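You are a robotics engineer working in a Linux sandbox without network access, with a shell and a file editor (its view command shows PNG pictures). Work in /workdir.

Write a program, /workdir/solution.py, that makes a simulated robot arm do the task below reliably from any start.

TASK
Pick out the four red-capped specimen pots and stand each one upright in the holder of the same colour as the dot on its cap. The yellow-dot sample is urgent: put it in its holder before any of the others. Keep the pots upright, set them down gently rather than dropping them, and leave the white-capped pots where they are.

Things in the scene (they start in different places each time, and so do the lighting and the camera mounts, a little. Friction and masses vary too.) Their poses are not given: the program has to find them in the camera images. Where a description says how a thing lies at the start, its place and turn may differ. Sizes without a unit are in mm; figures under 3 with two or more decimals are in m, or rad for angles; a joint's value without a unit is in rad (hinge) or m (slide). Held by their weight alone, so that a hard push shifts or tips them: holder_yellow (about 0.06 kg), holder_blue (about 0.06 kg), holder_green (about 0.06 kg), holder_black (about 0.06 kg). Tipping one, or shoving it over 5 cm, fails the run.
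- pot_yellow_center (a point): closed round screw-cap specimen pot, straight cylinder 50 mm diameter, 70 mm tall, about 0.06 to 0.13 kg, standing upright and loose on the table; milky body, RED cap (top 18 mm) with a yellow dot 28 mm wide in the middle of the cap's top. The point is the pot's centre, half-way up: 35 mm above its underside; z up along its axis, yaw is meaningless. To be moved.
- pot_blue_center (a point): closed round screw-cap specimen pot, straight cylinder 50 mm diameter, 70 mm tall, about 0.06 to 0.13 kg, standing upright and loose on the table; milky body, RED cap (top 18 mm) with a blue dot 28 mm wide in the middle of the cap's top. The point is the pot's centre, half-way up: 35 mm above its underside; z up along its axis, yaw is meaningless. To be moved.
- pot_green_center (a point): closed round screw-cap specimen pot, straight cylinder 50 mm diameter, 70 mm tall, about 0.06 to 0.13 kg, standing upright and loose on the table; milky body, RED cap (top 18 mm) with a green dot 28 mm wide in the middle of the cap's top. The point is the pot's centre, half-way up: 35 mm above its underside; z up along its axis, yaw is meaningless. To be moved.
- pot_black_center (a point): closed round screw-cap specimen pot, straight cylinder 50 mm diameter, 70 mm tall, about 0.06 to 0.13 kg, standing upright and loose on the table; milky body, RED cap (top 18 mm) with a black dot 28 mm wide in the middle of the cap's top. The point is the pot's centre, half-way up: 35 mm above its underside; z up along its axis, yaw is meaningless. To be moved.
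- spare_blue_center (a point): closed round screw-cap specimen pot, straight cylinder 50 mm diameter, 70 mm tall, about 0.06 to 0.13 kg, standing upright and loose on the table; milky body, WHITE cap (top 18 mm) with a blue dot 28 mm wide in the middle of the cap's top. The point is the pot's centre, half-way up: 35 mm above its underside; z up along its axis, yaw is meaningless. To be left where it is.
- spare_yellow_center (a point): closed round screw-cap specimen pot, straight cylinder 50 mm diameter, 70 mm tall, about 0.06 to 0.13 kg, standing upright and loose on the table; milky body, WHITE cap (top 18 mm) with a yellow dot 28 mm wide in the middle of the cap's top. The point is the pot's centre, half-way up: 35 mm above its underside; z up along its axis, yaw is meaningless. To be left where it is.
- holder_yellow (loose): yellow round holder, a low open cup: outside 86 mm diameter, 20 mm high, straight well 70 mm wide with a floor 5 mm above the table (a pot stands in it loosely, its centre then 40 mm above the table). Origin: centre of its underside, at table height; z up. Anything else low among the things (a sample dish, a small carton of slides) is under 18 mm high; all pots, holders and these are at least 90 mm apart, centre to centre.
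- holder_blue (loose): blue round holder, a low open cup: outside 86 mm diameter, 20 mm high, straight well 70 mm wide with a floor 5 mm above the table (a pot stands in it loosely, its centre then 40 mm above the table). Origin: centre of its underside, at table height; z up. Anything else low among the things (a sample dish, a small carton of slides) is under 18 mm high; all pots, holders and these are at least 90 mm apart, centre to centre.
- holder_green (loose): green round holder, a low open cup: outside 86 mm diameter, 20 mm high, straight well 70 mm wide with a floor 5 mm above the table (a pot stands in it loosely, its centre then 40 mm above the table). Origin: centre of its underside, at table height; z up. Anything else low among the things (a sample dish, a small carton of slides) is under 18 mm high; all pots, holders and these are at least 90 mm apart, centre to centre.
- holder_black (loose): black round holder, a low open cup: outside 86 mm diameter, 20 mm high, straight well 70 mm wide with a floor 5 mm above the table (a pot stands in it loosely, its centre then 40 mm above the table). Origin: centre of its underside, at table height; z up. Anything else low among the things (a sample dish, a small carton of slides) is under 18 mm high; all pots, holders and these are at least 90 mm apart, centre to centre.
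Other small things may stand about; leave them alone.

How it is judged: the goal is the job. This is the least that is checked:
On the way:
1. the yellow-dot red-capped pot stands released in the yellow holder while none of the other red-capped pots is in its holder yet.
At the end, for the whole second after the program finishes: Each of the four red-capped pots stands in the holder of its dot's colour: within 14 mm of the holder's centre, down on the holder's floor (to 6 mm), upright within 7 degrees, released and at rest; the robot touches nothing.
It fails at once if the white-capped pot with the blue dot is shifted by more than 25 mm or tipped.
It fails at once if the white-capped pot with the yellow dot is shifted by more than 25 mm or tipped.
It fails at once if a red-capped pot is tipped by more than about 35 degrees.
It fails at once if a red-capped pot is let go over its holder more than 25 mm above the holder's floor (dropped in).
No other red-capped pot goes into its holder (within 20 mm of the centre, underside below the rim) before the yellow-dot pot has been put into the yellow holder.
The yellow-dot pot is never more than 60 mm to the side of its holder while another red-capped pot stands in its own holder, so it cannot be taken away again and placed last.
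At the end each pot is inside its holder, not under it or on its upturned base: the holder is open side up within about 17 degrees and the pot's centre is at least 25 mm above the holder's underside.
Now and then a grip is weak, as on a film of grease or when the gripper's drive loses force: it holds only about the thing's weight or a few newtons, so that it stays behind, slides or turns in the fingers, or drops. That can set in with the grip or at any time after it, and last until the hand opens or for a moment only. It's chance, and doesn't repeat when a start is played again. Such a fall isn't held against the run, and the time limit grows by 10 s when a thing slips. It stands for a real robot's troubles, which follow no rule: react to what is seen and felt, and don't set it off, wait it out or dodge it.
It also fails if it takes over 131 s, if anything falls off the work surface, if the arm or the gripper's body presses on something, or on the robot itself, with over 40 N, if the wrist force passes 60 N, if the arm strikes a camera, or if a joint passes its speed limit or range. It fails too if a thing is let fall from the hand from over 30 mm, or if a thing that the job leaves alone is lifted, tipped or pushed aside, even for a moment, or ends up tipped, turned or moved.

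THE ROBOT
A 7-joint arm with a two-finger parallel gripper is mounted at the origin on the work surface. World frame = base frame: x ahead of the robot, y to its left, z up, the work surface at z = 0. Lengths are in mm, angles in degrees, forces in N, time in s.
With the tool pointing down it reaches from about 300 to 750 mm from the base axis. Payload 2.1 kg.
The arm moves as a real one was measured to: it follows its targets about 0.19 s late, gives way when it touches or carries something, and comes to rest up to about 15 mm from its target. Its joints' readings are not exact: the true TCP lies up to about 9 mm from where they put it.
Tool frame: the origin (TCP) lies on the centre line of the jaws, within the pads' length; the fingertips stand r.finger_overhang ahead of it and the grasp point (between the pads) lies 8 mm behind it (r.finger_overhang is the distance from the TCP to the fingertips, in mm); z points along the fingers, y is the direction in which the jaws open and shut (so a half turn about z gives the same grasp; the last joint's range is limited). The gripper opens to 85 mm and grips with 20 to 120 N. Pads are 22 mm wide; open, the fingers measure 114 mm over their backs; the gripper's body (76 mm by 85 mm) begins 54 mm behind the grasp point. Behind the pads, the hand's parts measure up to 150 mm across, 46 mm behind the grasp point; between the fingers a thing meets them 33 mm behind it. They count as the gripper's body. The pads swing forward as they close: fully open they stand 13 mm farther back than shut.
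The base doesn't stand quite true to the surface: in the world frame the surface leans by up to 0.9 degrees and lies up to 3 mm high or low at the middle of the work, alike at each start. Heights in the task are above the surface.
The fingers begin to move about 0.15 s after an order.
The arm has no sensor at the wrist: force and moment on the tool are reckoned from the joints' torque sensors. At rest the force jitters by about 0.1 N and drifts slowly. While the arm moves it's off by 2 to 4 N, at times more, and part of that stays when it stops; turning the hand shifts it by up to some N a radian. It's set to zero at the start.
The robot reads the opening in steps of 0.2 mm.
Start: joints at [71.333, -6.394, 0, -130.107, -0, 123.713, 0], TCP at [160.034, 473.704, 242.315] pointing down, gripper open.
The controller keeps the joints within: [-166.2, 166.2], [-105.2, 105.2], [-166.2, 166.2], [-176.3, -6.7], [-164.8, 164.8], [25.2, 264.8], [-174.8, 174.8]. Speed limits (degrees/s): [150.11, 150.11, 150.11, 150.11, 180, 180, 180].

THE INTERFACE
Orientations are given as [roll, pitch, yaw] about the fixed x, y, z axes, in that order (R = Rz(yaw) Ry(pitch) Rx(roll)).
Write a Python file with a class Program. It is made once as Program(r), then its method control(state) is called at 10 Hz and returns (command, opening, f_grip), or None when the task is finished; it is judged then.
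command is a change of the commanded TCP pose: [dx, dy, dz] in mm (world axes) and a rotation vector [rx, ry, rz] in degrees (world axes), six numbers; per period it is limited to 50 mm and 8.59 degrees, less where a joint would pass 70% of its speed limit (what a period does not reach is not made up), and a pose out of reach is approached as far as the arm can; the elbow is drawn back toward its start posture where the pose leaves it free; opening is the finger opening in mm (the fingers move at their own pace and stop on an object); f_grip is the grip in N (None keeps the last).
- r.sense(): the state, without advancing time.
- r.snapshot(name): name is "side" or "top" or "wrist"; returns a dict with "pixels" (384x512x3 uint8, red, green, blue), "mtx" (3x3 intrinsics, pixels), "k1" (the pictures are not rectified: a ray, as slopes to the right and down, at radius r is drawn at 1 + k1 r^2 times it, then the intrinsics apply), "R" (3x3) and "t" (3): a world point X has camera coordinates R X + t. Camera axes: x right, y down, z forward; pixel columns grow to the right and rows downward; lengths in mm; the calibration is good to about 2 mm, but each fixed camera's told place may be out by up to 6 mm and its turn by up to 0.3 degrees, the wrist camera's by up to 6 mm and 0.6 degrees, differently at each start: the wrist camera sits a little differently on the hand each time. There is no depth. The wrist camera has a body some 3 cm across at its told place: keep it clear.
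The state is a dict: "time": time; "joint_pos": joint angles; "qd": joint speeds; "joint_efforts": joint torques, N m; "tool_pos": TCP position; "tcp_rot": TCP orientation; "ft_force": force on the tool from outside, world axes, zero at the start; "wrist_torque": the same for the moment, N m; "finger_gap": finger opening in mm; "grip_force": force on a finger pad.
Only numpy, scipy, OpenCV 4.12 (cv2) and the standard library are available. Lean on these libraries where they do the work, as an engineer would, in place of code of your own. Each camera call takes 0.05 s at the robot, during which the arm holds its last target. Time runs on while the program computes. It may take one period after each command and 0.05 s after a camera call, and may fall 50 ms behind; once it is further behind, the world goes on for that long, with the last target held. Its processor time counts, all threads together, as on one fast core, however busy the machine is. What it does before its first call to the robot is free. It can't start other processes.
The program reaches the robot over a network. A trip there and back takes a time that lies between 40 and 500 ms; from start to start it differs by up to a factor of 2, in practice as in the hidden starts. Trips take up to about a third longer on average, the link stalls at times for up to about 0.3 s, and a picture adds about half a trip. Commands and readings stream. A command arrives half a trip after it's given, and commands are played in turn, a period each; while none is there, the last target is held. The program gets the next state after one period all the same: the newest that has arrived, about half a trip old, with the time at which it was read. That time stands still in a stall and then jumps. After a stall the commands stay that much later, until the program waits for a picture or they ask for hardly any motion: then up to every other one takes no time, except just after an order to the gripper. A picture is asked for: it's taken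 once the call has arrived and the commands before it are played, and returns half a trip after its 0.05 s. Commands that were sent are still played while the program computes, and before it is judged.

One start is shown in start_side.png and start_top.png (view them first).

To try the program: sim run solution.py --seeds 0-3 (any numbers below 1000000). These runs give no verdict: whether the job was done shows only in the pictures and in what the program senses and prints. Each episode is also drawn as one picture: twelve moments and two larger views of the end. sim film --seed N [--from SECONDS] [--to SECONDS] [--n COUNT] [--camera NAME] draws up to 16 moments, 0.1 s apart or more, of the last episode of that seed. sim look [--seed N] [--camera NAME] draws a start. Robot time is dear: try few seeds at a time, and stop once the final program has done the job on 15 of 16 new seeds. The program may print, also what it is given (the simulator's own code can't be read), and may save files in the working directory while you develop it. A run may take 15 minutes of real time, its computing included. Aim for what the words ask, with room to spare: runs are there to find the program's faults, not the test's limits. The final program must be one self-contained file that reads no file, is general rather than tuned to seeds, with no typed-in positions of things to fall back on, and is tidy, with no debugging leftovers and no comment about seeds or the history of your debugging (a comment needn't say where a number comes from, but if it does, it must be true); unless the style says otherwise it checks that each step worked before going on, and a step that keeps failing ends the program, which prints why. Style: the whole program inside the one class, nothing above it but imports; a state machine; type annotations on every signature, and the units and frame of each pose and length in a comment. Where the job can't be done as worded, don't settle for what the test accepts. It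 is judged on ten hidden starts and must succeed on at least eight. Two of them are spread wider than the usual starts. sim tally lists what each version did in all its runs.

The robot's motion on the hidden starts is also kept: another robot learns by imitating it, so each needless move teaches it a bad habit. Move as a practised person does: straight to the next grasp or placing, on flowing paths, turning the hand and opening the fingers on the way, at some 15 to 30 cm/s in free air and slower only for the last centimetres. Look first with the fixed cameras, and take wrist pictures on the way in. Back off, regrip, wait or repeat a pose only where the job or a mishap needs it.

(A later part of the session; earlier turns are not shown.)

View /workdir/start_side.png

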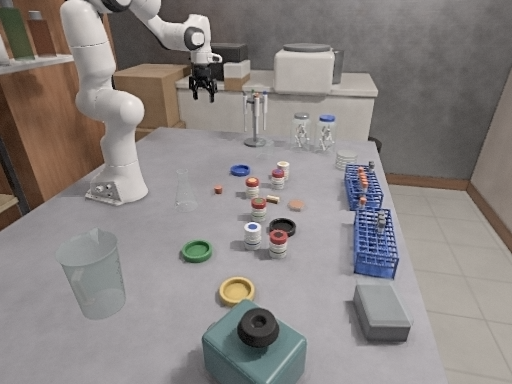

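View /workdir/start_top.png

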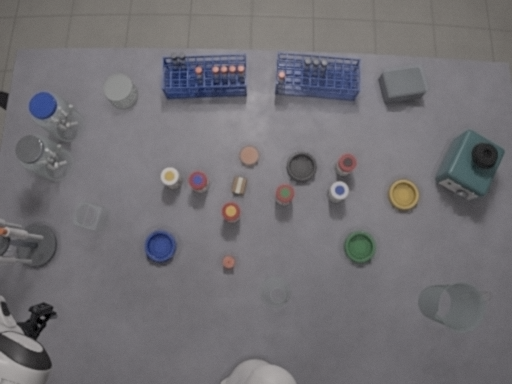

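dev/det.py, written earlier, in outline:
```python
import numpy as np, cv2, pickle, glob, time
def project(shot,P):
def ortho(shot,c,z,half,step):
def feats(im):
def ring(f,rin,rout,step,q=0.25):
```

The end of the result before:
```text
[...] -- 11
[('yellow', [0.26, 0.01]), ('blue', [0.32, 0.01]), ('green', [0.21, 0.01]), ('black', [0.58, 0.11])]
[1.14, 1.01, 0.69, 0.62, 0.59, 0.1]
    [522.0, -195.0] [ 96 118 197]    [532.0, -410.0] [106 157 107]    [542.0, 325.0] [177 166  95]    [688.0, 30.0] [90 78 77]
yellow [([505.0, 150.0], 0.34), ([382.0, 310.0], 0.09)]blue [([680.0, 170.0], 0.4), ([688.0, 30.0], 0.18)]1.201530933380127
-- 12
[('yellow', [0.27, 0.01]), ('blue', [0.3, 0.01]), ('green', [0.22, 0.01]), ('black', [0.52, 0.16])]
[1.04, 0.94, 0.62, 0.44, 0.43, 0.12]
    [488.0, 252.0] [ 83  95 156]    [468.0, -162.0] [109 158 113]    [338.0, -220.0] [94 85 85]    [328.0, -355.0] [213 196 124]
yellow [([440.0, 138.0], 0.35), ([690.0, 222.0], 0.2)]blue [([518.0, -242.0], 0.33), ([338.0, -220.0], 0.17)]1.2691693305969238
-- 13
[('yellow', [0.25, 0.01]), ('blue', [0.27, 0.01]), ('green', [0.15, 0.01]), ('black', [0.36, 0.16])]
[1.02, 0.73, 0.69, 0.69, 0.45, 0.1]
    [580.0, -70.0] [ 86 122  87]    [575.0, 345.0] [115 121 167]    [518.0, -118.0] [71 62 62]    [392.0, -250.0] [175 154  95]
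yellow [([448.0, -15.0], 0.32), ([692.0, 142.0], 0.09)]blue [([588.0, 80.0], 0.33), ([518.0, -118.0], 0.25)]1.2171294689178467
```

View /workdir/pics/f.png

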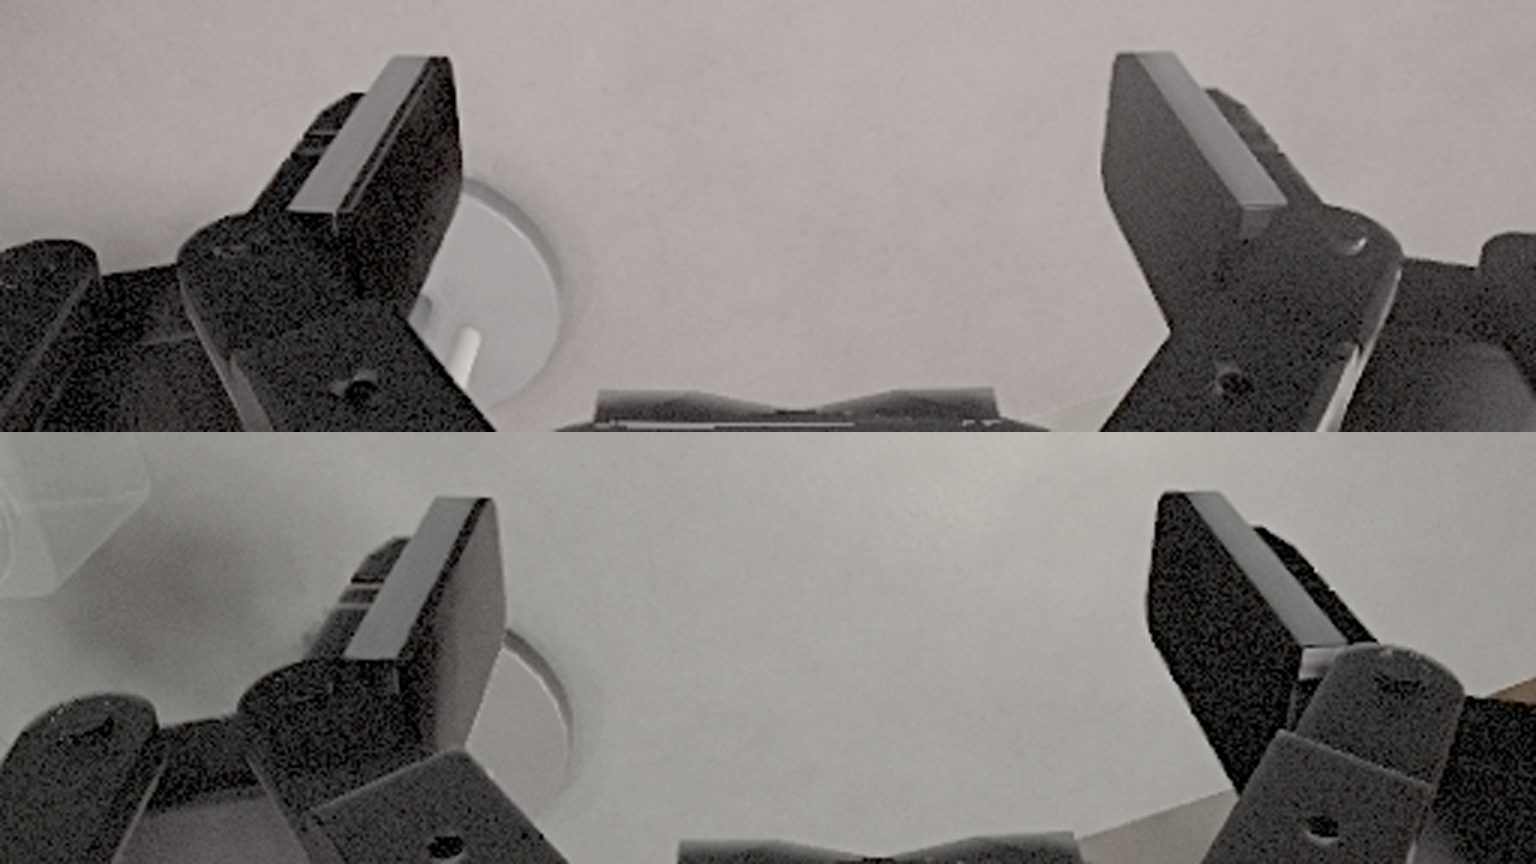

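```bash
cd /workdir; for s in 2 3 4 5 6 7 8 9 10 11 12 13; do f=$(sim look --seed $s --camera wrist | cut -d' ' -f2); cp $f data/looks/w$s.png; done
cat > dev/dyn.py <<'E'
import numpy as np, pickle, time
def mj(u):
    u=np.clip(u,0,1); return u**3*(10-15*u+6*u*u)
class Program:
    def __init__(s,r):
        s.r=r; s.k=0; s.log=[]; s.shots=[]
        pts=[(160,473.7,242.3,71.3),(422,82,160,10),(422,82,130,10),(585,-350,150,-30),(585,-350,130,-30),(532,402,150,90),(532,402,130,90),(700,0,130,0)]
        s.ref=[np.array(pts[0],float)]; s.snap=set()
        for a,b in zip(pts,pts[1:]):
            a=np.array(a,float);b=np.array(b,float)
            n=int(max(8,np.linalg.norm((b-a)[:3])/17))
            s.ref+=[a+(b-a)*mj((i+1)/n) for i in range(n)]
            if n>8: s.snap.add(len(s.ref)-5)
            s.ref+=[b]*12; s.snap.add(len(s.ref)-1)
    def control(s,st):
        s.k+=1
        if s.k>=len(s.ref):
            pickle.dump((s.log,s.shots),open('/workdir/data/dyn.pkl','wb')); return None
        s.log.append((st,s.ref[s.k]))
        if s.k in s.snap: s.shots.append((s.k,s.r.snapshot('wrist'),s.r.sense()))
        d=s.ref[s.k]-s.ref[s.k-1]
        return [*d[:3],0,0,d[3]],85,None
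E
sim run dev/dyn.py --seeds 0; python3 -c "import matplotlib; print(matplotlib.__version__)"
python3 - <<'E'
import pickle,numpy as np,cv2
np.set_printoptions(precision=1,suppress=True,linewidth=200)
log,shots=pickle.load(open('/workdir/data/dyn.pkl','rb'))
for k,(st,ref) in enumerate(log):
    if k%2==0: print(k+1,'%.2f'%st['time'],ref,st['tool_pos']-ref[:3],(st['tcp_rot']-[180,0,ref[3]]+180)%360-180,st['ft_force'])
for k,s,st in shots: print(k,st['time'],list(s.keys()),-s['R'].T@s['t'],st['tool_pos'])
ims=[s['pixels'][...,::-1] for k,s,st in shots][:9]
cv2.imwrite('/workdir/pics/m.png',np.vstack([np.hstack(ims[i*3:i*3+3]) for i in range(3)]))
E
```

View /workdir/pics/m.png

```text
seed 0: ran (27.61 s)
  peaks (forces smoothed over 0.04 s; joint_speed as a share of its limit): {'wrist_N': 1.29, 'joint_speed': 0.27}
seed 0 drawn, picture: /workdir/pics/film_3_0.png
1 run
1 0.00 [160.1 473.5 242.3  71.3] [-0.2 -0.1 -1.1] [-0.   0.1  0.1] [0. 0. 0.]
3 0.14 [162.7 469.6 241.4  70.7] [-2.8  3.8 -0.3] [-0.   0.1  0.7] [0.1 0.  0. ]
5 0.34 [171.2 456.9 238.8  68.7] [-11.3  16.5   2.4] [-0.   0.1  2.7] [-0.1 -0.2  0. ]
7 0.53 [187.1 433.2 233.8  65. ] [-26.2  38.6   6. ] [0.  0.3 6.2] [-0.6  0.4 -0.3]
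9 0.72 [210.5 398.3 226.5  59.5] [-43.1  66.4   9. ] [ 0.1  0.9 10.5] [-0.9  1.8 -1.2]
11 0.93 [240.  354.2 217.2  52.6] [-56.8  90.7  12. ] [ 0.2  1.5 14. ] [-0.1  1.  -0.8]
13 1.15 [273.5 304.  206.6  44.7] [-64.1 104.9  15.4] [ 0.4  1.7 16. ] [ 0.2  0.5 -0.6]
15 1.35 [308.5 251.7 195.7  36.6] [-68.4 113.2  18.2] [ 0.3  1.8 17.5] [ 0.2  0.1 -0.8]
17 1.55 [342.  201.5 185.1  28.7] [-68.  112.   18.9] [ 0.2  1.7 17.6] [ 1.1  0.5 -0.9]
19 1.74 [371.5 157.4 175.8  21.8] [-64.7 104.3  18.2] [ 0.2  1.6 16.7] [ 3.2 -0.1 -0.9]
21 1.93 [394.9 122.5 168.5  16.3] [-57.5  89.4  16.2] [ 0.4  1.4 14.6] [ 2.3 -0.6 -0.2]
23 2.15 [410.8  98.8 163.5  12.6] [-44.8  63.7  14.6] [ 0.7  0.8 10.5] [ 2.2 -0.9 -0.3]
25 2.60 [419.3  86.1 160.9  10.6] [-17.2  12.7   1.5] [0.2 0.7 2.5] [ 3.5 -2.9 -1. ]
27 2.81 [421.9  82.2 160.   10. ] [-16.4  14.    0.8] [-0.   0.7  2.7] [ 2.1 -2.  -0.9]
29 3.01 [422.  82. 160.  10.] [-10.6   4.6  -0.1] [-0.2  0.6  1.4] [ 2.3 -2.  -1. ]
31 3.20 [422.  82. 160.  10.] [-6.7 -3.  -1.4] [-0.4  0.6  0.2] [ 2.9 -3.1 -0.6]
33 3.38 [422.  82. 160.  10.] [-6.1 -2.9 -1.8] [-0.5  0.7 -0. ] [ 2.8 -2.8  0. ]
35 3.59 [422.  82. 160.  10.] [-6.3 -2.  -1.7] [-0.5  0.7 -0.1] [ 2.  -2.2 -0.1]
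37 3.81 [422.  82. 160.  10.] [-6.2 -2.  -1.5] [-0.5  0.7 -0.3] [ 2.1 -2.7 -0.7]
39 4.00 [422.  82. 160.  10.] [-6.2 -2.1 -1.5] [-0.6  0.7 -0.3] [ 2.  -2.5 -0.5]
41 4.42 [422.   82.  159.5  10. ] [-6.2 -2.2 -1. ] [-0.6  0.7 -0.3] [ 2.1 -2.4 -0.7]
43 4.64 [422.   82.  151.7  10. ] [-6.2 -2.3  6.7] [-0.6  0.7 -0.4] [ 2.1 -2.6 -0.5]
45 4.84 [422.   82.  138.3  10. ] [-5.8 -2.1 19.8] [-0.6  0.6 -0.3] [ 2.2 -2.6 -0.2]
47 5.05 [422.   82.  130.5  10. ] [-4.  -1.8 22.9] [-0.6  0.5 -0.3] [ 2.8 -2.9  0.4]
49 5.25 [422.  82. 130.  10.] [-2.4 -1.6 11.4] [-0.6  0.6 -0.3] [ 2.7 -3.5 -0. ]
51 5.43 [422.  82. 130.  10.] [-2.3 -1.7  1.4] [-0.7  0.8 -0.3] [ 3.1 -3.7 -0.3]
53 5.65 [422.  82. 130.  10.] [-2.2 -1.7 -1.4] [-0.7  0.9 -0.3] [ 2.9 -3.  -0. ]
55 5.85 [422.  82. 130.  10.] [-2.  -1.8 -1.3] [-0.7  0.9 -0.3] [ 3.1 -3.  -0.3]
57 6.05 [422.  82. 130.  10.] [-2.  -1.8 -1.2] [-0.7  0.9 -0.3] [ 3.1 -3.1 -0.3]
59 6.24 [422.  82. 130.  10.] [-2.  -1.7 -1.2] [-0.7  0.9 -0.3] [ 3.2 -3.  -0.5]
61 6.67 [422.1  81.8 130.   10. ] [-2.  -1.5 -1.1] [-0.7  0.9 -0.3] [ 3.2 -2.8 -0.4]
63 6.88 [423.9  77.  130.2   9.5] [-3.8  3.2 -1.3] [-0.7  0.9  0.1] [ 3.1 -2.6 -0.5]
65 7.09 [429.7  61.6 130.9   8.1] [-9.5 18.3 -2. ] [-0.7  0.9  1.5] [ 2.7 -2.2 -0.4]
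67 7.28 [440.5  33.  132.3   5.5] [-19.5  42.9  -3.3] [-0.7  0.9  3.7] [ 3.7 -1.9 -0.7]
69 7.47 [456.2  -8.7 134.2   1.6] [-33.   73.6  -5. ] [-0.7  0.8  6.5] [ 3.8 -2.  -1.3]
71 7.70 [475.8 -60.7 136.6  -3.2] [-42.5  96.1  -4.8] [-0.6  0.4  8.5] [ 3.  -1.6 -1.1]
73 7.89 [ 497.8 -119.   139.3   -8.6] [-49.  115.1  -4.8] [-0.5 -0.2 10.3] [ 3.2 -2.2 -0.8]
75 8.10 [ 520.3 -178.6  142.1  -14.1] [-50.1 121.   -4.8] [-0.5 -1.1 10.9] [ 3.4 -2.6 -0.5]
77 8.30 [ 541.4 -234.4  144.6  -19.3] [-50.3 118.8  -4.4] [-0.5 -1.3 10.6] [ 3.  -3.3 -0.3]
79 8.50 [ 559.2 -281.7  146.8  -23.7] [-47.2 106.8  -3. ] [-0.5 -1.3  9.5] [ 3.5 -3.2 -0.4]
81 8.70 [ 572.5 -317.   148.5  -26.9] [-41.5  90.   -2.6] [-0.6 -1.2  7.9] [ 2.6 -4.2  0.4]
83 8.88 [ 580.8 -338.9  149.5  -29. ] [-33.6  68.8  -2. ] [-0.7 -1.2  6. ] [ 3.  -4.5 -0.8]
85 9.38 [ 584.4 -348.4  149.9  -29.9] [-12.8  14.6  -4.3] [-1.1 -0.8  2.2] [ 3.4 -5.2 -0.5]
87 9.57 [ 585. -350.  150.  -30.] [-8.7 13.4 -3.4] [-1.  -0.8  2. ] [ 2.2 -5.1 -0.5]
89 9.78 [ 585. -350.  150.  -30.] [-5.   3.  -1.9] [-0.8 -0.8  1.1] [ 2.7 -6.3 -0.2]
91 9.97 [ 585. -350.  150.  -30.] [-2.8 -0.1 -3. ] [-0.3 -0.8  0.6] [ 2.3 -6.7  0.9]
93 10.17 [ 585. -350.  150.  -30.] [-0.9  1.7 -3.5] [ 0.2 -0.9  0.5] [ 3.2 -5.3  0.2]
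95 10.37 [ 585. -350.  150.  -30.] [-0.1  2.3 -3.7] [ 0.3 -0.9  0.5] [ 2.8 -6.3  0.3]
97 10.57 [ 585. -350.  150.  -30.] [ 0.   2.1 -4. ] [ 0.3 -0.8  0.4] [ 2.8 -5.9  0.1]
99 10.76 [ 585. -350.  150.  -30.] [ 0.1  2.  -4.3] [ 0.3 -0.8  0.4] [ 2.8 -5.9  0.4]
101 11.20 [ 585.  -350.   147.9  -30. ] [ 0.3  1.8 -2.5] [ 0.3 -0.8  0.4] [ 2.6 -5.8 -0. ]
103 11.41 [ 585. -350.  140.  -30.] [0.4 2.  5.3] [ 0.3 -0.8  0.4] [ 2.4 -5.8 -0.2]
105 11.61 [ 585.  -350.   132.1  -30. ] [ 0.2  2.2 12.5] [ 0.3 -0.7  0.4] [ 2.4 -5.5  0.2]
107 11.80 [ 585. -350.  130.  -30.] [-1.   2.8  9.7] [ 0.4 -0.3  0.4] [ 4.  -5.5  0. ]
109 12.00 [ 585. -350.  130.  -30.] [-3.2  4.   1.4] [0.4 0.5 0.4] [ 3.4 -6.3 -0.7]
111 12.19 [ 585. -350.  130.  -30.] [-4.2  4.5 -2.2] [0.4 0.8 0.4] [ 3.3 -5.8 -0.6]
113 12.40 [ 585. -350.  130.  -30.] [-4.3  4.6 -2.4] [0.4 0.8 0.4] [ 2.9 -5.7 -0.1]
115 12.61 [ 585. -350.  130.  -30.] [-4.4  4.6 -2.6] [0.4 0.8 0.4] [ 3.3 -5.6  0. ]
117 12.81 [ 585. -350.  130.  -30.] [-4.4  4.6 -2.8] [0.4 0.8 0.4] [ 3.5 -5.3  0. ]
119 13.00 [ 585. -350.  130.  -30.] [-4.5  4.7 -2.9] [0.4 0.9 0.4] [ 3.5 -5.6  0.1]
121 13.44 [ 585.  -349.3  130.   -29.9] [-4.5  4.  -3.1] [0.4 0.9 0.3] [ 3.  -5.6  0.2]
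123 13.65 [ 584.7 -345.1  130.1  -29.2] [-4.1 -0.2 -3.2] [ 0.4  0.9 -0.4] [ 3.1 -6.   0. ]
125 13.84 [ 583.9 -334.6  130.4  -27.5] [ -3.1 -10.2  -3.6] [ 0.4  0.9 -1.9] [ 3.1 -6.   0.1]
127 14.03 [ 582.6 -316.2  130.9  -24.6] [ -0.1 -25.8  -4.2] [ 0.4  0.9 -4.4] [ 2.4 -5.3 -0.4]
129 14.25 [ 580.7 -289.1  131.6  -20.3] [  5.9 -44.5  -6.5] [ 0.4  0.8 -7.6] [ 3.  -6.1 -0. ]
131 14.43 [ 578.2 -253.1  132.6  -14.5] [ 10.1 -67.2 -10.1] [  0.5   0.9 -11.4] [ 2.7 -7.  -0.5]
133 14.64 [ 575.  -208.7  133.8   -7.4] [ 13.  -85.7 -11.1] [  0.7   0.9 -14.3] [ 3.3 -6.6 -1.4]
135 14.82 [ 571.4 -157.   135.1    0.8] [  16.1 -104.4  -10.9] [  0.8   0.9 -17.5] [ 3.2 -5.8 -0.4]
137 15.04 [567.3 -99.4 136.7  10. ] [  17.9 -112.7  -10.8] [  1.    0.9 -19.2] [ 2.5 -5.5 -0.1]
139 15.25 [563.  -37.7 138.3  19.8] [  18.4 -119.   -10.7] [  1.2   0.9 -20.6] [ 3.5 -4.5 -0.8]
141 15.43 [558.5  26.  140.   30. ] [  18.3 -128.6  -10.6] [  1.3   0.8 -22.5] [ 3.2 -4.5 -1.1]
143 15.65 [554.   89.7 141.7  40.2] [  16.2 -125.1   -9.9] [  1.4   0.7 -22.3] [ 2.9 -3.1 -0.8]
145 15.85 [549.7 151.4 143.3  50. ] [  13.9 -126.5   -9.3] [  1.4   0.6 -22.5] [ 1.8 -2.2 -0.3]
147 16.05 [545.6 209.  144.9  59.2] [  11.  -121.3   -9. ] [  1.4   0.4 -21.7] [ 1.2 -1.2 -0.2]
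149 16.25 [542.  260.7 146.2  67.4] [   4.  -112.3   -7.6] [  1.    0.1 -20.1] [ 1.  -1.7  0.1]
151 16.40 [538.8 305.1 147.4  74.5] [   2.  -114.1   -4.2] [  0.3  -0.5 -20.1] [ 0.2 -0.9 -0.6]
153 16.63 [536.3 341.1 148.4  80.3] [ -0.2 -89.2  -2.3] [ -0.3  -1.1 -15.9] [-0.4  0.9 -0.7]
155 16.84 [534.4 368.2 149.1  84.6] [ -1.7 -70.   -2.8] [ -0.3  -1.1 -12.6] [-0.   0.1  0.8]
157 17.04 [533.1 386.6 149.6  87.5] [ -3.3 -51.   -2.7] [-0.2 -1.1 -9.5] [-0.8  0.7  0.7]
159 17.24 [532.3 397.1 149.9  89.2] [ -5.1 -31.8  -2.4] [-0.1 -1.3 -6.5] [-1.8 -0.7 -0.5]
161 17.71 [532.  401.3 150.   89.9] [-4.2 -6.7 -3.2] [-0.1 -1.2 -2.4] [-2.8  0.3 -1.1]
163 17.90 [532. 402. 150.  90.] [-2.2 -7.  -3.1] [-0.2 -1.1 -1.8] [-2.1  0.5 -1.3]
165 18.12 [532. 402. 150.  90.] [-1.7 -2.8 -2.9] [-0.5 -0.7 -0.9] [-1.1  0.3 -0. ]
167 18.32 [532. 402. 150.  90.] [-1.1 -1.8 -3.3] [-0.8 -0.4 -0.6] [-1.9 -0.9 -0.6]
169 18.52 [532. 402. 150.  90.] [-0.2 -2.4 -3.9] [-0.8 -0.3 -0.5] [-1.7 -0.8  0.5]
171 18.72 [532. 402. 150.  90.] [ 0.2 -2.4 -4.3] [-0.8 -0.2 -0.5] [-2.3 -0.4  0.1]
173 18.91 [532. 402. 150.  90.] [ 0.3 -2.2 -4.7] [-0.8 -0.2 -0.5] [-1.6 -0.7 -0.1]
175 19.12 [532. 402. 150.  90.] [ 0.4 -2.  -5. ] [-0.7 -0.2 -0.5] [-1.4 -0.6  0. ]
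177 19.54 [532.  402.  147.9  90. ] [ 0.6 -1.7 -3.3] [-0.7 -0.1 -0.5] [-1.4 -0.2 -0.2]
179 19.77 [532. 402. 140.  90.] [ 0.7 -1.8  4.5] [-0.7 -0.1 -0.5] [-1.4  0.2  0.2]
181 19.96 [532.  402.  132.1  90. ] [ 0.7 -2.2 11.8] [-0.6 -0.1 -0.5] [-1.7  0.3  0.5]
183 20.13 [532. 402. 130.  90.] [-0.1 -2.7 10.6] [-0.4  0.1 -0.5] [-1.7  1.2  0.8]
185 20.36 [532. 402. 130.  90.] [-2.2 -4.3  1.9] [ 0.2  0.6 -0.5] [-2.  -0.6 -0.3]
187 20.57 [532. 402. 130.  90.] [-3.2 -5.1 -2. ] [ 0.4  0.8 -0.5] [-0.5  0.2 -0.3]
189 20.75 [532. 402. 130.  90.] [-3.2 -5.1 -2.3] [ 0.5  0.8 -0.5] [-0.4  0.4  0.1]
191 20.96 [532. 402. 130.  90.] [-3.3 -5.1 -2.5] [ 0.5  0.8 -0.5] [-0.7  0.4  0.1]
193 21.16 [532. 402. 130.  90.] [-3.3 -5.1 -2.7] [ 0.5  0.8 -0.5] [-0.8  0.3  0.2]
195 21.35 [532. 402. 130.  90.] [-3.3 -5.1 -2.8] [ 0.5  0.8 -0.5] [-1.1  0.5  0.5]
197 21.80 [532.8 400.2 130.   89.6] [-4.1 -3.2 -3. ] [ 0.5  0.8 -0.1] [-0.8  0.9  0.1]
199 21.99 [537.3 389.2 130.   87.1] [-8.6  7.7 -3.1] [0.5 0.8 2.3] [-1.   1.   0.2]
201 22.15 [547.7 364.5 130.   81.6] [-18.3  31.6  -3.1] [0.5 0.8 7.7] [-1.4  1.2 -0.1]
203 22.38 [564.  325.4 130.   72.9] [-29.4  63.6  -3.4] [ 0.5  0.8 15.3] [-2.   1.8 -0. ]
205 22.61 [585.3 274.4 130.   61.4] [-46.3 108.5  -3.6] [ 0.5  0.8 25.4] [-2.9  1.3 -0.3]
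207 22.81 [609.7 216.1 130.   48.4] [-58.5 147.   -5.8] [ 0.3  1.  33.3] [-1.9  3.   0.1]
209 23.00 [634.7 156.2 130.   35. ] [-64.5 167.9  -8.2] [ 0.2  1.2 38.4] [-1.4  0.7  0.6]
211 23.18 [657.8 100.9 130.   22.6] [-66.6 173.6  -7.7] [-0.   1.3 40.5] [-1.1  1.7 -0.6]
213 23.40 [676.9  55.3 130.   12.4] [-60.5 153.5  -6. ] [-0.3  1.2 36.8] [ 1.9  0.6 -0.6]
215 23.61 [690.3  23.3 130.    5.2] [-54.4 121.1  -3.7] [-0.5  0.8 30.2] [ 0.7 -1.3 -1.2]
217 24.06 [697.6   5.8 130.    1.3] [-21.   31.6  -0.8] [-0.7 -0.7 10. ] [ 2.5 -3.1 -1.4]
219 24.40 [699.9   0.2 130.    0.1] [-11.8  17.   -3.4] [-0.7 -0.7  6.2] [ 3.  -3.7  0.4]
221 24.62 [700.   0. 130.   0.] [-9.3 14.7 -2.4] [-0.7 -0.7  4.3] [ 3.  -1.6 -0.2]
223 24.78 [700.   0. 130.   0.] [-5.4  3.6 -1.8] [-0.8 -0.8  2.1] [ 2.8 -1.8 -0.1]
225 25.01 [700.   0. 130.   0.] [-2.5 -3.5 -2.6] [-0.5 -0.8  0.8] [ 3.3 -3.7 -0.4]
227 25.21 [700.   0. 130.   0.] [-1.8 -0.  -3.2] [ 0.1 -0.8  0.5] [ 2.6 -3.3 -1. ]
229 25.41 [700.   0. 130.   0.] [-1.5  1.4 -3.4] [ 0.2 -0.8  0.5] [ 3.2 -3.6 -0.4]
231 25.62 [700.   0. 130.   0.] [-1.3  1.1 -3.8] [ 0.3 -0.8  0.4] [ 3.1 -3.7 -0. ]
24 2.5 ['pixels', 'mtx', 'k1', 'R', 't'] [322.6  93.2 300. ] [397.1 106.3 164.5]
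40 4.35 ['pixels', 'mtx', 'k1', 'R', 't'] [346.8  63.7 290.8] [415.8  79.8 158.5]
60 6.6 ['pixels', 'mtx', 'k1', 'R', 't'] [351.4  64.5 261.5] [420.1  80.3 128.9]
83 9.175 ['pixels', 'mtx', 'k1', 'R', 't'] [ 489.5 -273.8  278.4] [ 565.7 -323.8  148.1]
99 10.9917 ['pixels', 'mtx', 'k1', 'R', 't'] [ 517.6 -317.1  276. ] [ 585.2 -348.1  145.5]
119 13.25 ['pixels', 'mtx', 'k1', 'R', 't'] [ 516.1 -316.3  259.5] [ 580.5 -345.3  127. ]
159 17.5083 ['pixels', 'mtx', 'k1', 'R', 't'] [526.1 305.4 277.4] [526.9 389.3 147.5]
175 19.3583 ['pixels', 'mtx', 'k1', 'R', 't'] [535.9 327.3 276.1] [532.6 400.1 144.7]
195 21.6 ['pixels', 'mtx', 'k1', 'R', 't'] [534.9 326.5 259.5] [528.7 396.9 127. ]
216 24.0583 ['pixels', 'mtx', 'k1', 'R', 't'] [601.9  25.2 260.3] [676.6  37.4 129.2]
232 26.0833 ['pixels', 'mtx', 'k1', 'R', 't'] [625.   -5.8 256.3] [699.    1.1 125.7]
Traceback (most recent call last):
  File "<string>", line 1, in <module>
    import matplotlib; print(matplotlib.__version__)
    ^^^^^^^^^^^^^^^^^
ModuleNotFoundError: No module named 'matplotlib'
```

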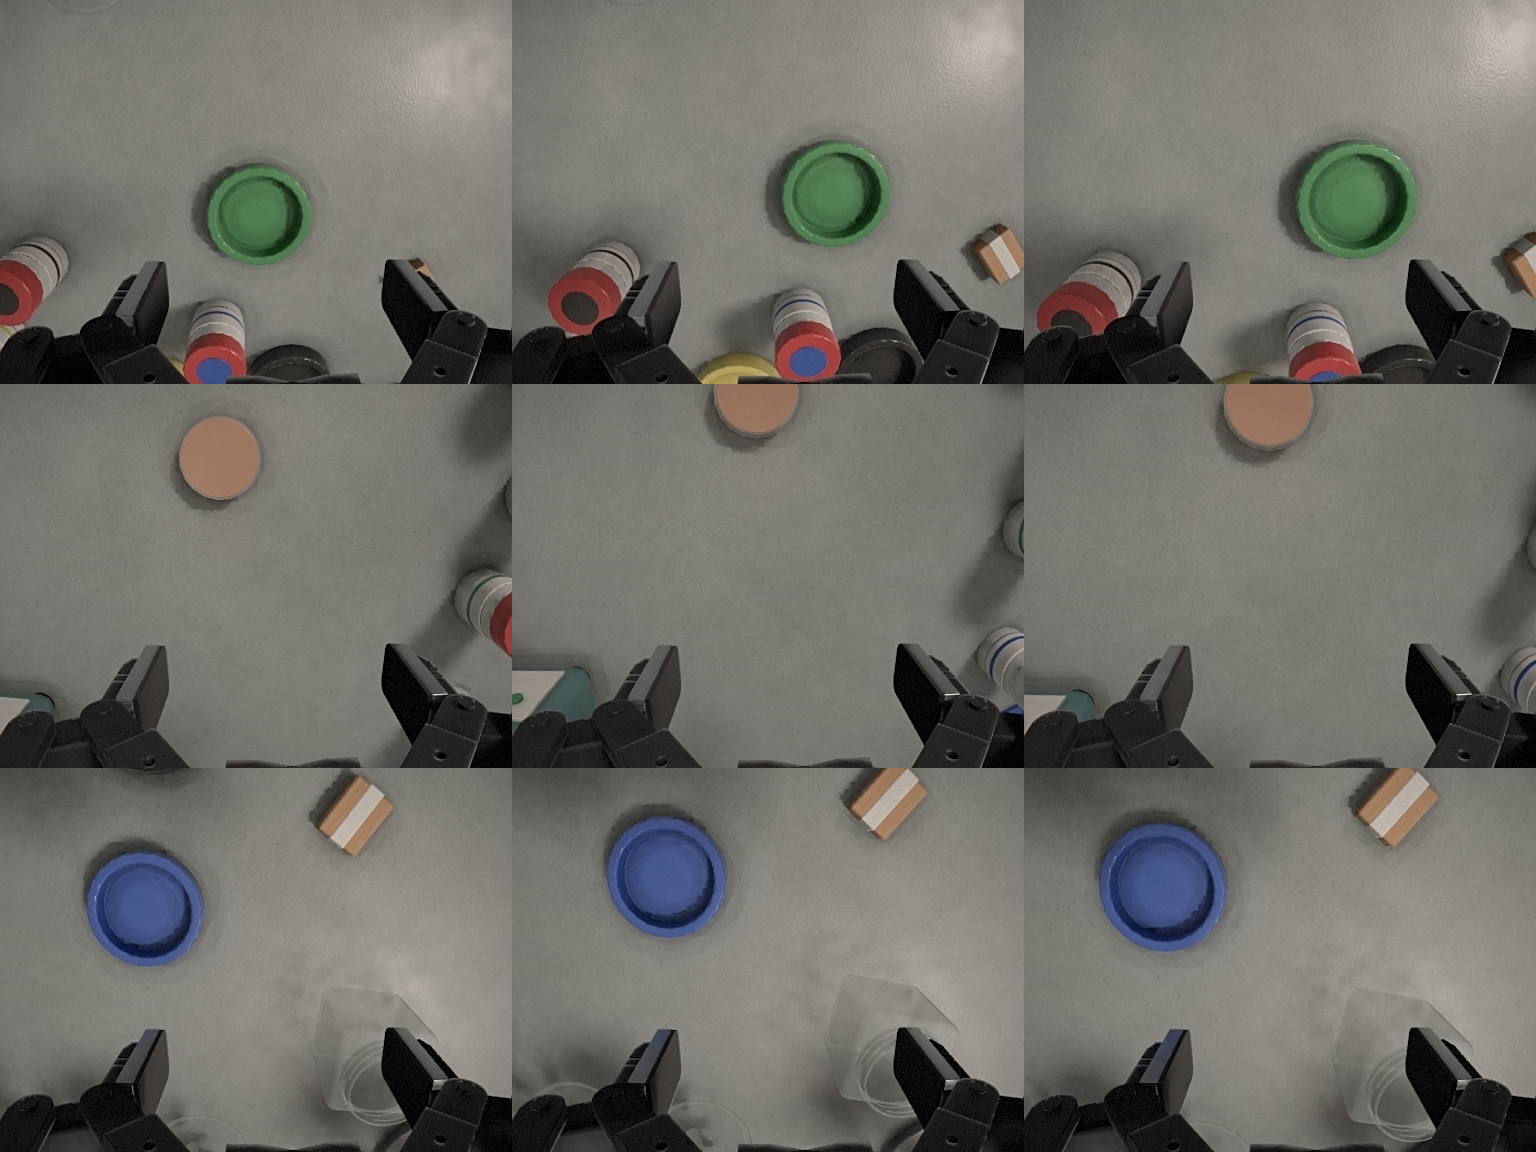

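```bash
cd /workdir; cat > dev/tri.py <<'E'
import sys; sys.path.insert(0,'dev')
from det import *
from scipy.optimize import least_squares, minimize
from scipy.spatial.transform import Rotation as Ro
from scipy.ndimage import map_coordinates
np.set_printoptions(precision=1,suppress=True,linewidth=200)
D=[pickle.load(open(f,'rb')) for f in sorted(glob.glob('data/g*.pkl'))]
def tri(d,a,b):
    f=lambda P: np.r_[project(d['top'],P).astype(float)-a,project(d['side'],P).astype(float)-b]
    r=least_squares(f,[400.,10,50],diff_step=1e-2); print(r.x,r.fun)
tri(D[1],(276.7,296.7),(174.5,168.7))
tri(D[1],(372,315),(124,198))
tri(D[0],(230,265),(212,188))
tri(D[0],(90+75/3,90+303/3),(277,149))
d=D[0]; Rt=Ro.from_euler('xyz',d['st']['tcp_rot'],degrees=True).as_matrix(); w=d['wrist']
cam=dict(w,R=w['R']@Rt,t=w['R']@d['st']['tool_pos']+w['t'])
ims=[x['wrist']['pixels'] for x in D]+[cv2.imread(f'data/looks/w{i}.png')[...,::-1] for i in range(2,14)]
out=[]
for im in ims:
    t0=time.time()
    g=cv2.GaussianBlur(np.log(cv2.cvtColor(np.ascontiguousarray(im),cv2.COLOR_RGB2GRAY).astype(np.float32)+20),(0,0),1)
    h=42.75; pts=[];outs=[]
    for s in (-1,1):
        for a,b,n in [((-9,h+1,-2),(-9,h+6,-2),(-1,0,0)),((-7,h,-2),(7,h,-2),(0,-1,0)),((11,h,-8),(11,h,-30),(0,-1,0))]:
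            p=np.linspace(a,b,8)*[1,s,1]; pts.append(p); outs.append(p+np.array(n)*[1,s,1])
    pts=np.vstack(pts); outs=np.vstack(outs)
    def score(sh):
        a=project(cam,pts+sh[:,None]); b=project(cam,outs+sh[:,None]); n=(b-a)/np.linalg.norm(b-a,axis=-1,keepdims=True)*1.2
        return np.tanh((cv2.remap(g,a+n,None,1)-cv2.remap(g,a-n,None,1))/.3).mean(1)
    best=np.zeros(3)
    for st,n in((1,9),(.25,4)):
        ax=np.arange(-n,n+1)*st; G=best+np.stack(np.meshgrid(ax,ax,ax),-1).reshape(-1,3); sc=score(G); best=G[sc.argmax()]
    print(best,sc.max(),time.time()-t0)
    v=cv2.resize(np.ascontiguousarray(im[240:370,110:430,::-1]),None,fx=2.4,fy=2.4)
    for p in project(cam,pts+best): cv2.circle(v,(int((p[0]-109.5)*2.4),int((p[1]-239.5)*2.4)),1,(0,0,255),-1)
    out.append(v)
cv2.imwrite('pics/m.png',np.vstack([np.hstack(out[i:i+2]) for i in range(0,10,2)]))
E
python3 dev/tri.py
```

View /workdir/pics/m.png

```text
[256.9 -48.  139.3] [ 0.1  0.3  0.5 -0. ]
[ 210.2 -274.6  153.1] [0.3 0.5 0.7 0. ]
[330.6  90.6   6.4] [-0.3 -0.7 -1.   0.2]
[539.3 410.1  40.2] [-0.2 -0.7 -1.2  0.3]
[ 2.5  3.2 -1. ] 0.9466793 0.14700531959533691
[ 3.2 -2.5 -2. ] 0.90497464 0.125382661819458
[ 5.  -1.5  0.8] 0.8799768 0.12417912483215332
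[-0.5 -1.  -2.8] 0.9295694 0.1205284595489502
[-1.2 -0.8  4.2] 0.7378464 0.1236112117767334
[-4.2 -2.   2.5] 0.85300833 0.11853361129760742
[ 0.5 -2.5 -4.2] 0.81892616 0.13330388069152832
[ 0.2  0.8 -1.5] 0.8952861 0.13344597816467285
[ 2.   1.5 -0.8] 0.9063347 0.13585877418518066
[ 0.  -3.  -1.8] 0.8903384 0.13884568214416504
[3.5 3.2 2. ] 0.9350341 0.13122200965881348
[ 5.  -2.2  2. ] 0.838614 0.13411259651184082
[-1.8 -0.2 -3.5] 0.87992257 0.13492488861083984
[ 0.5 -3.8 -2.5] 0.88150686 0.13636207580566406
```

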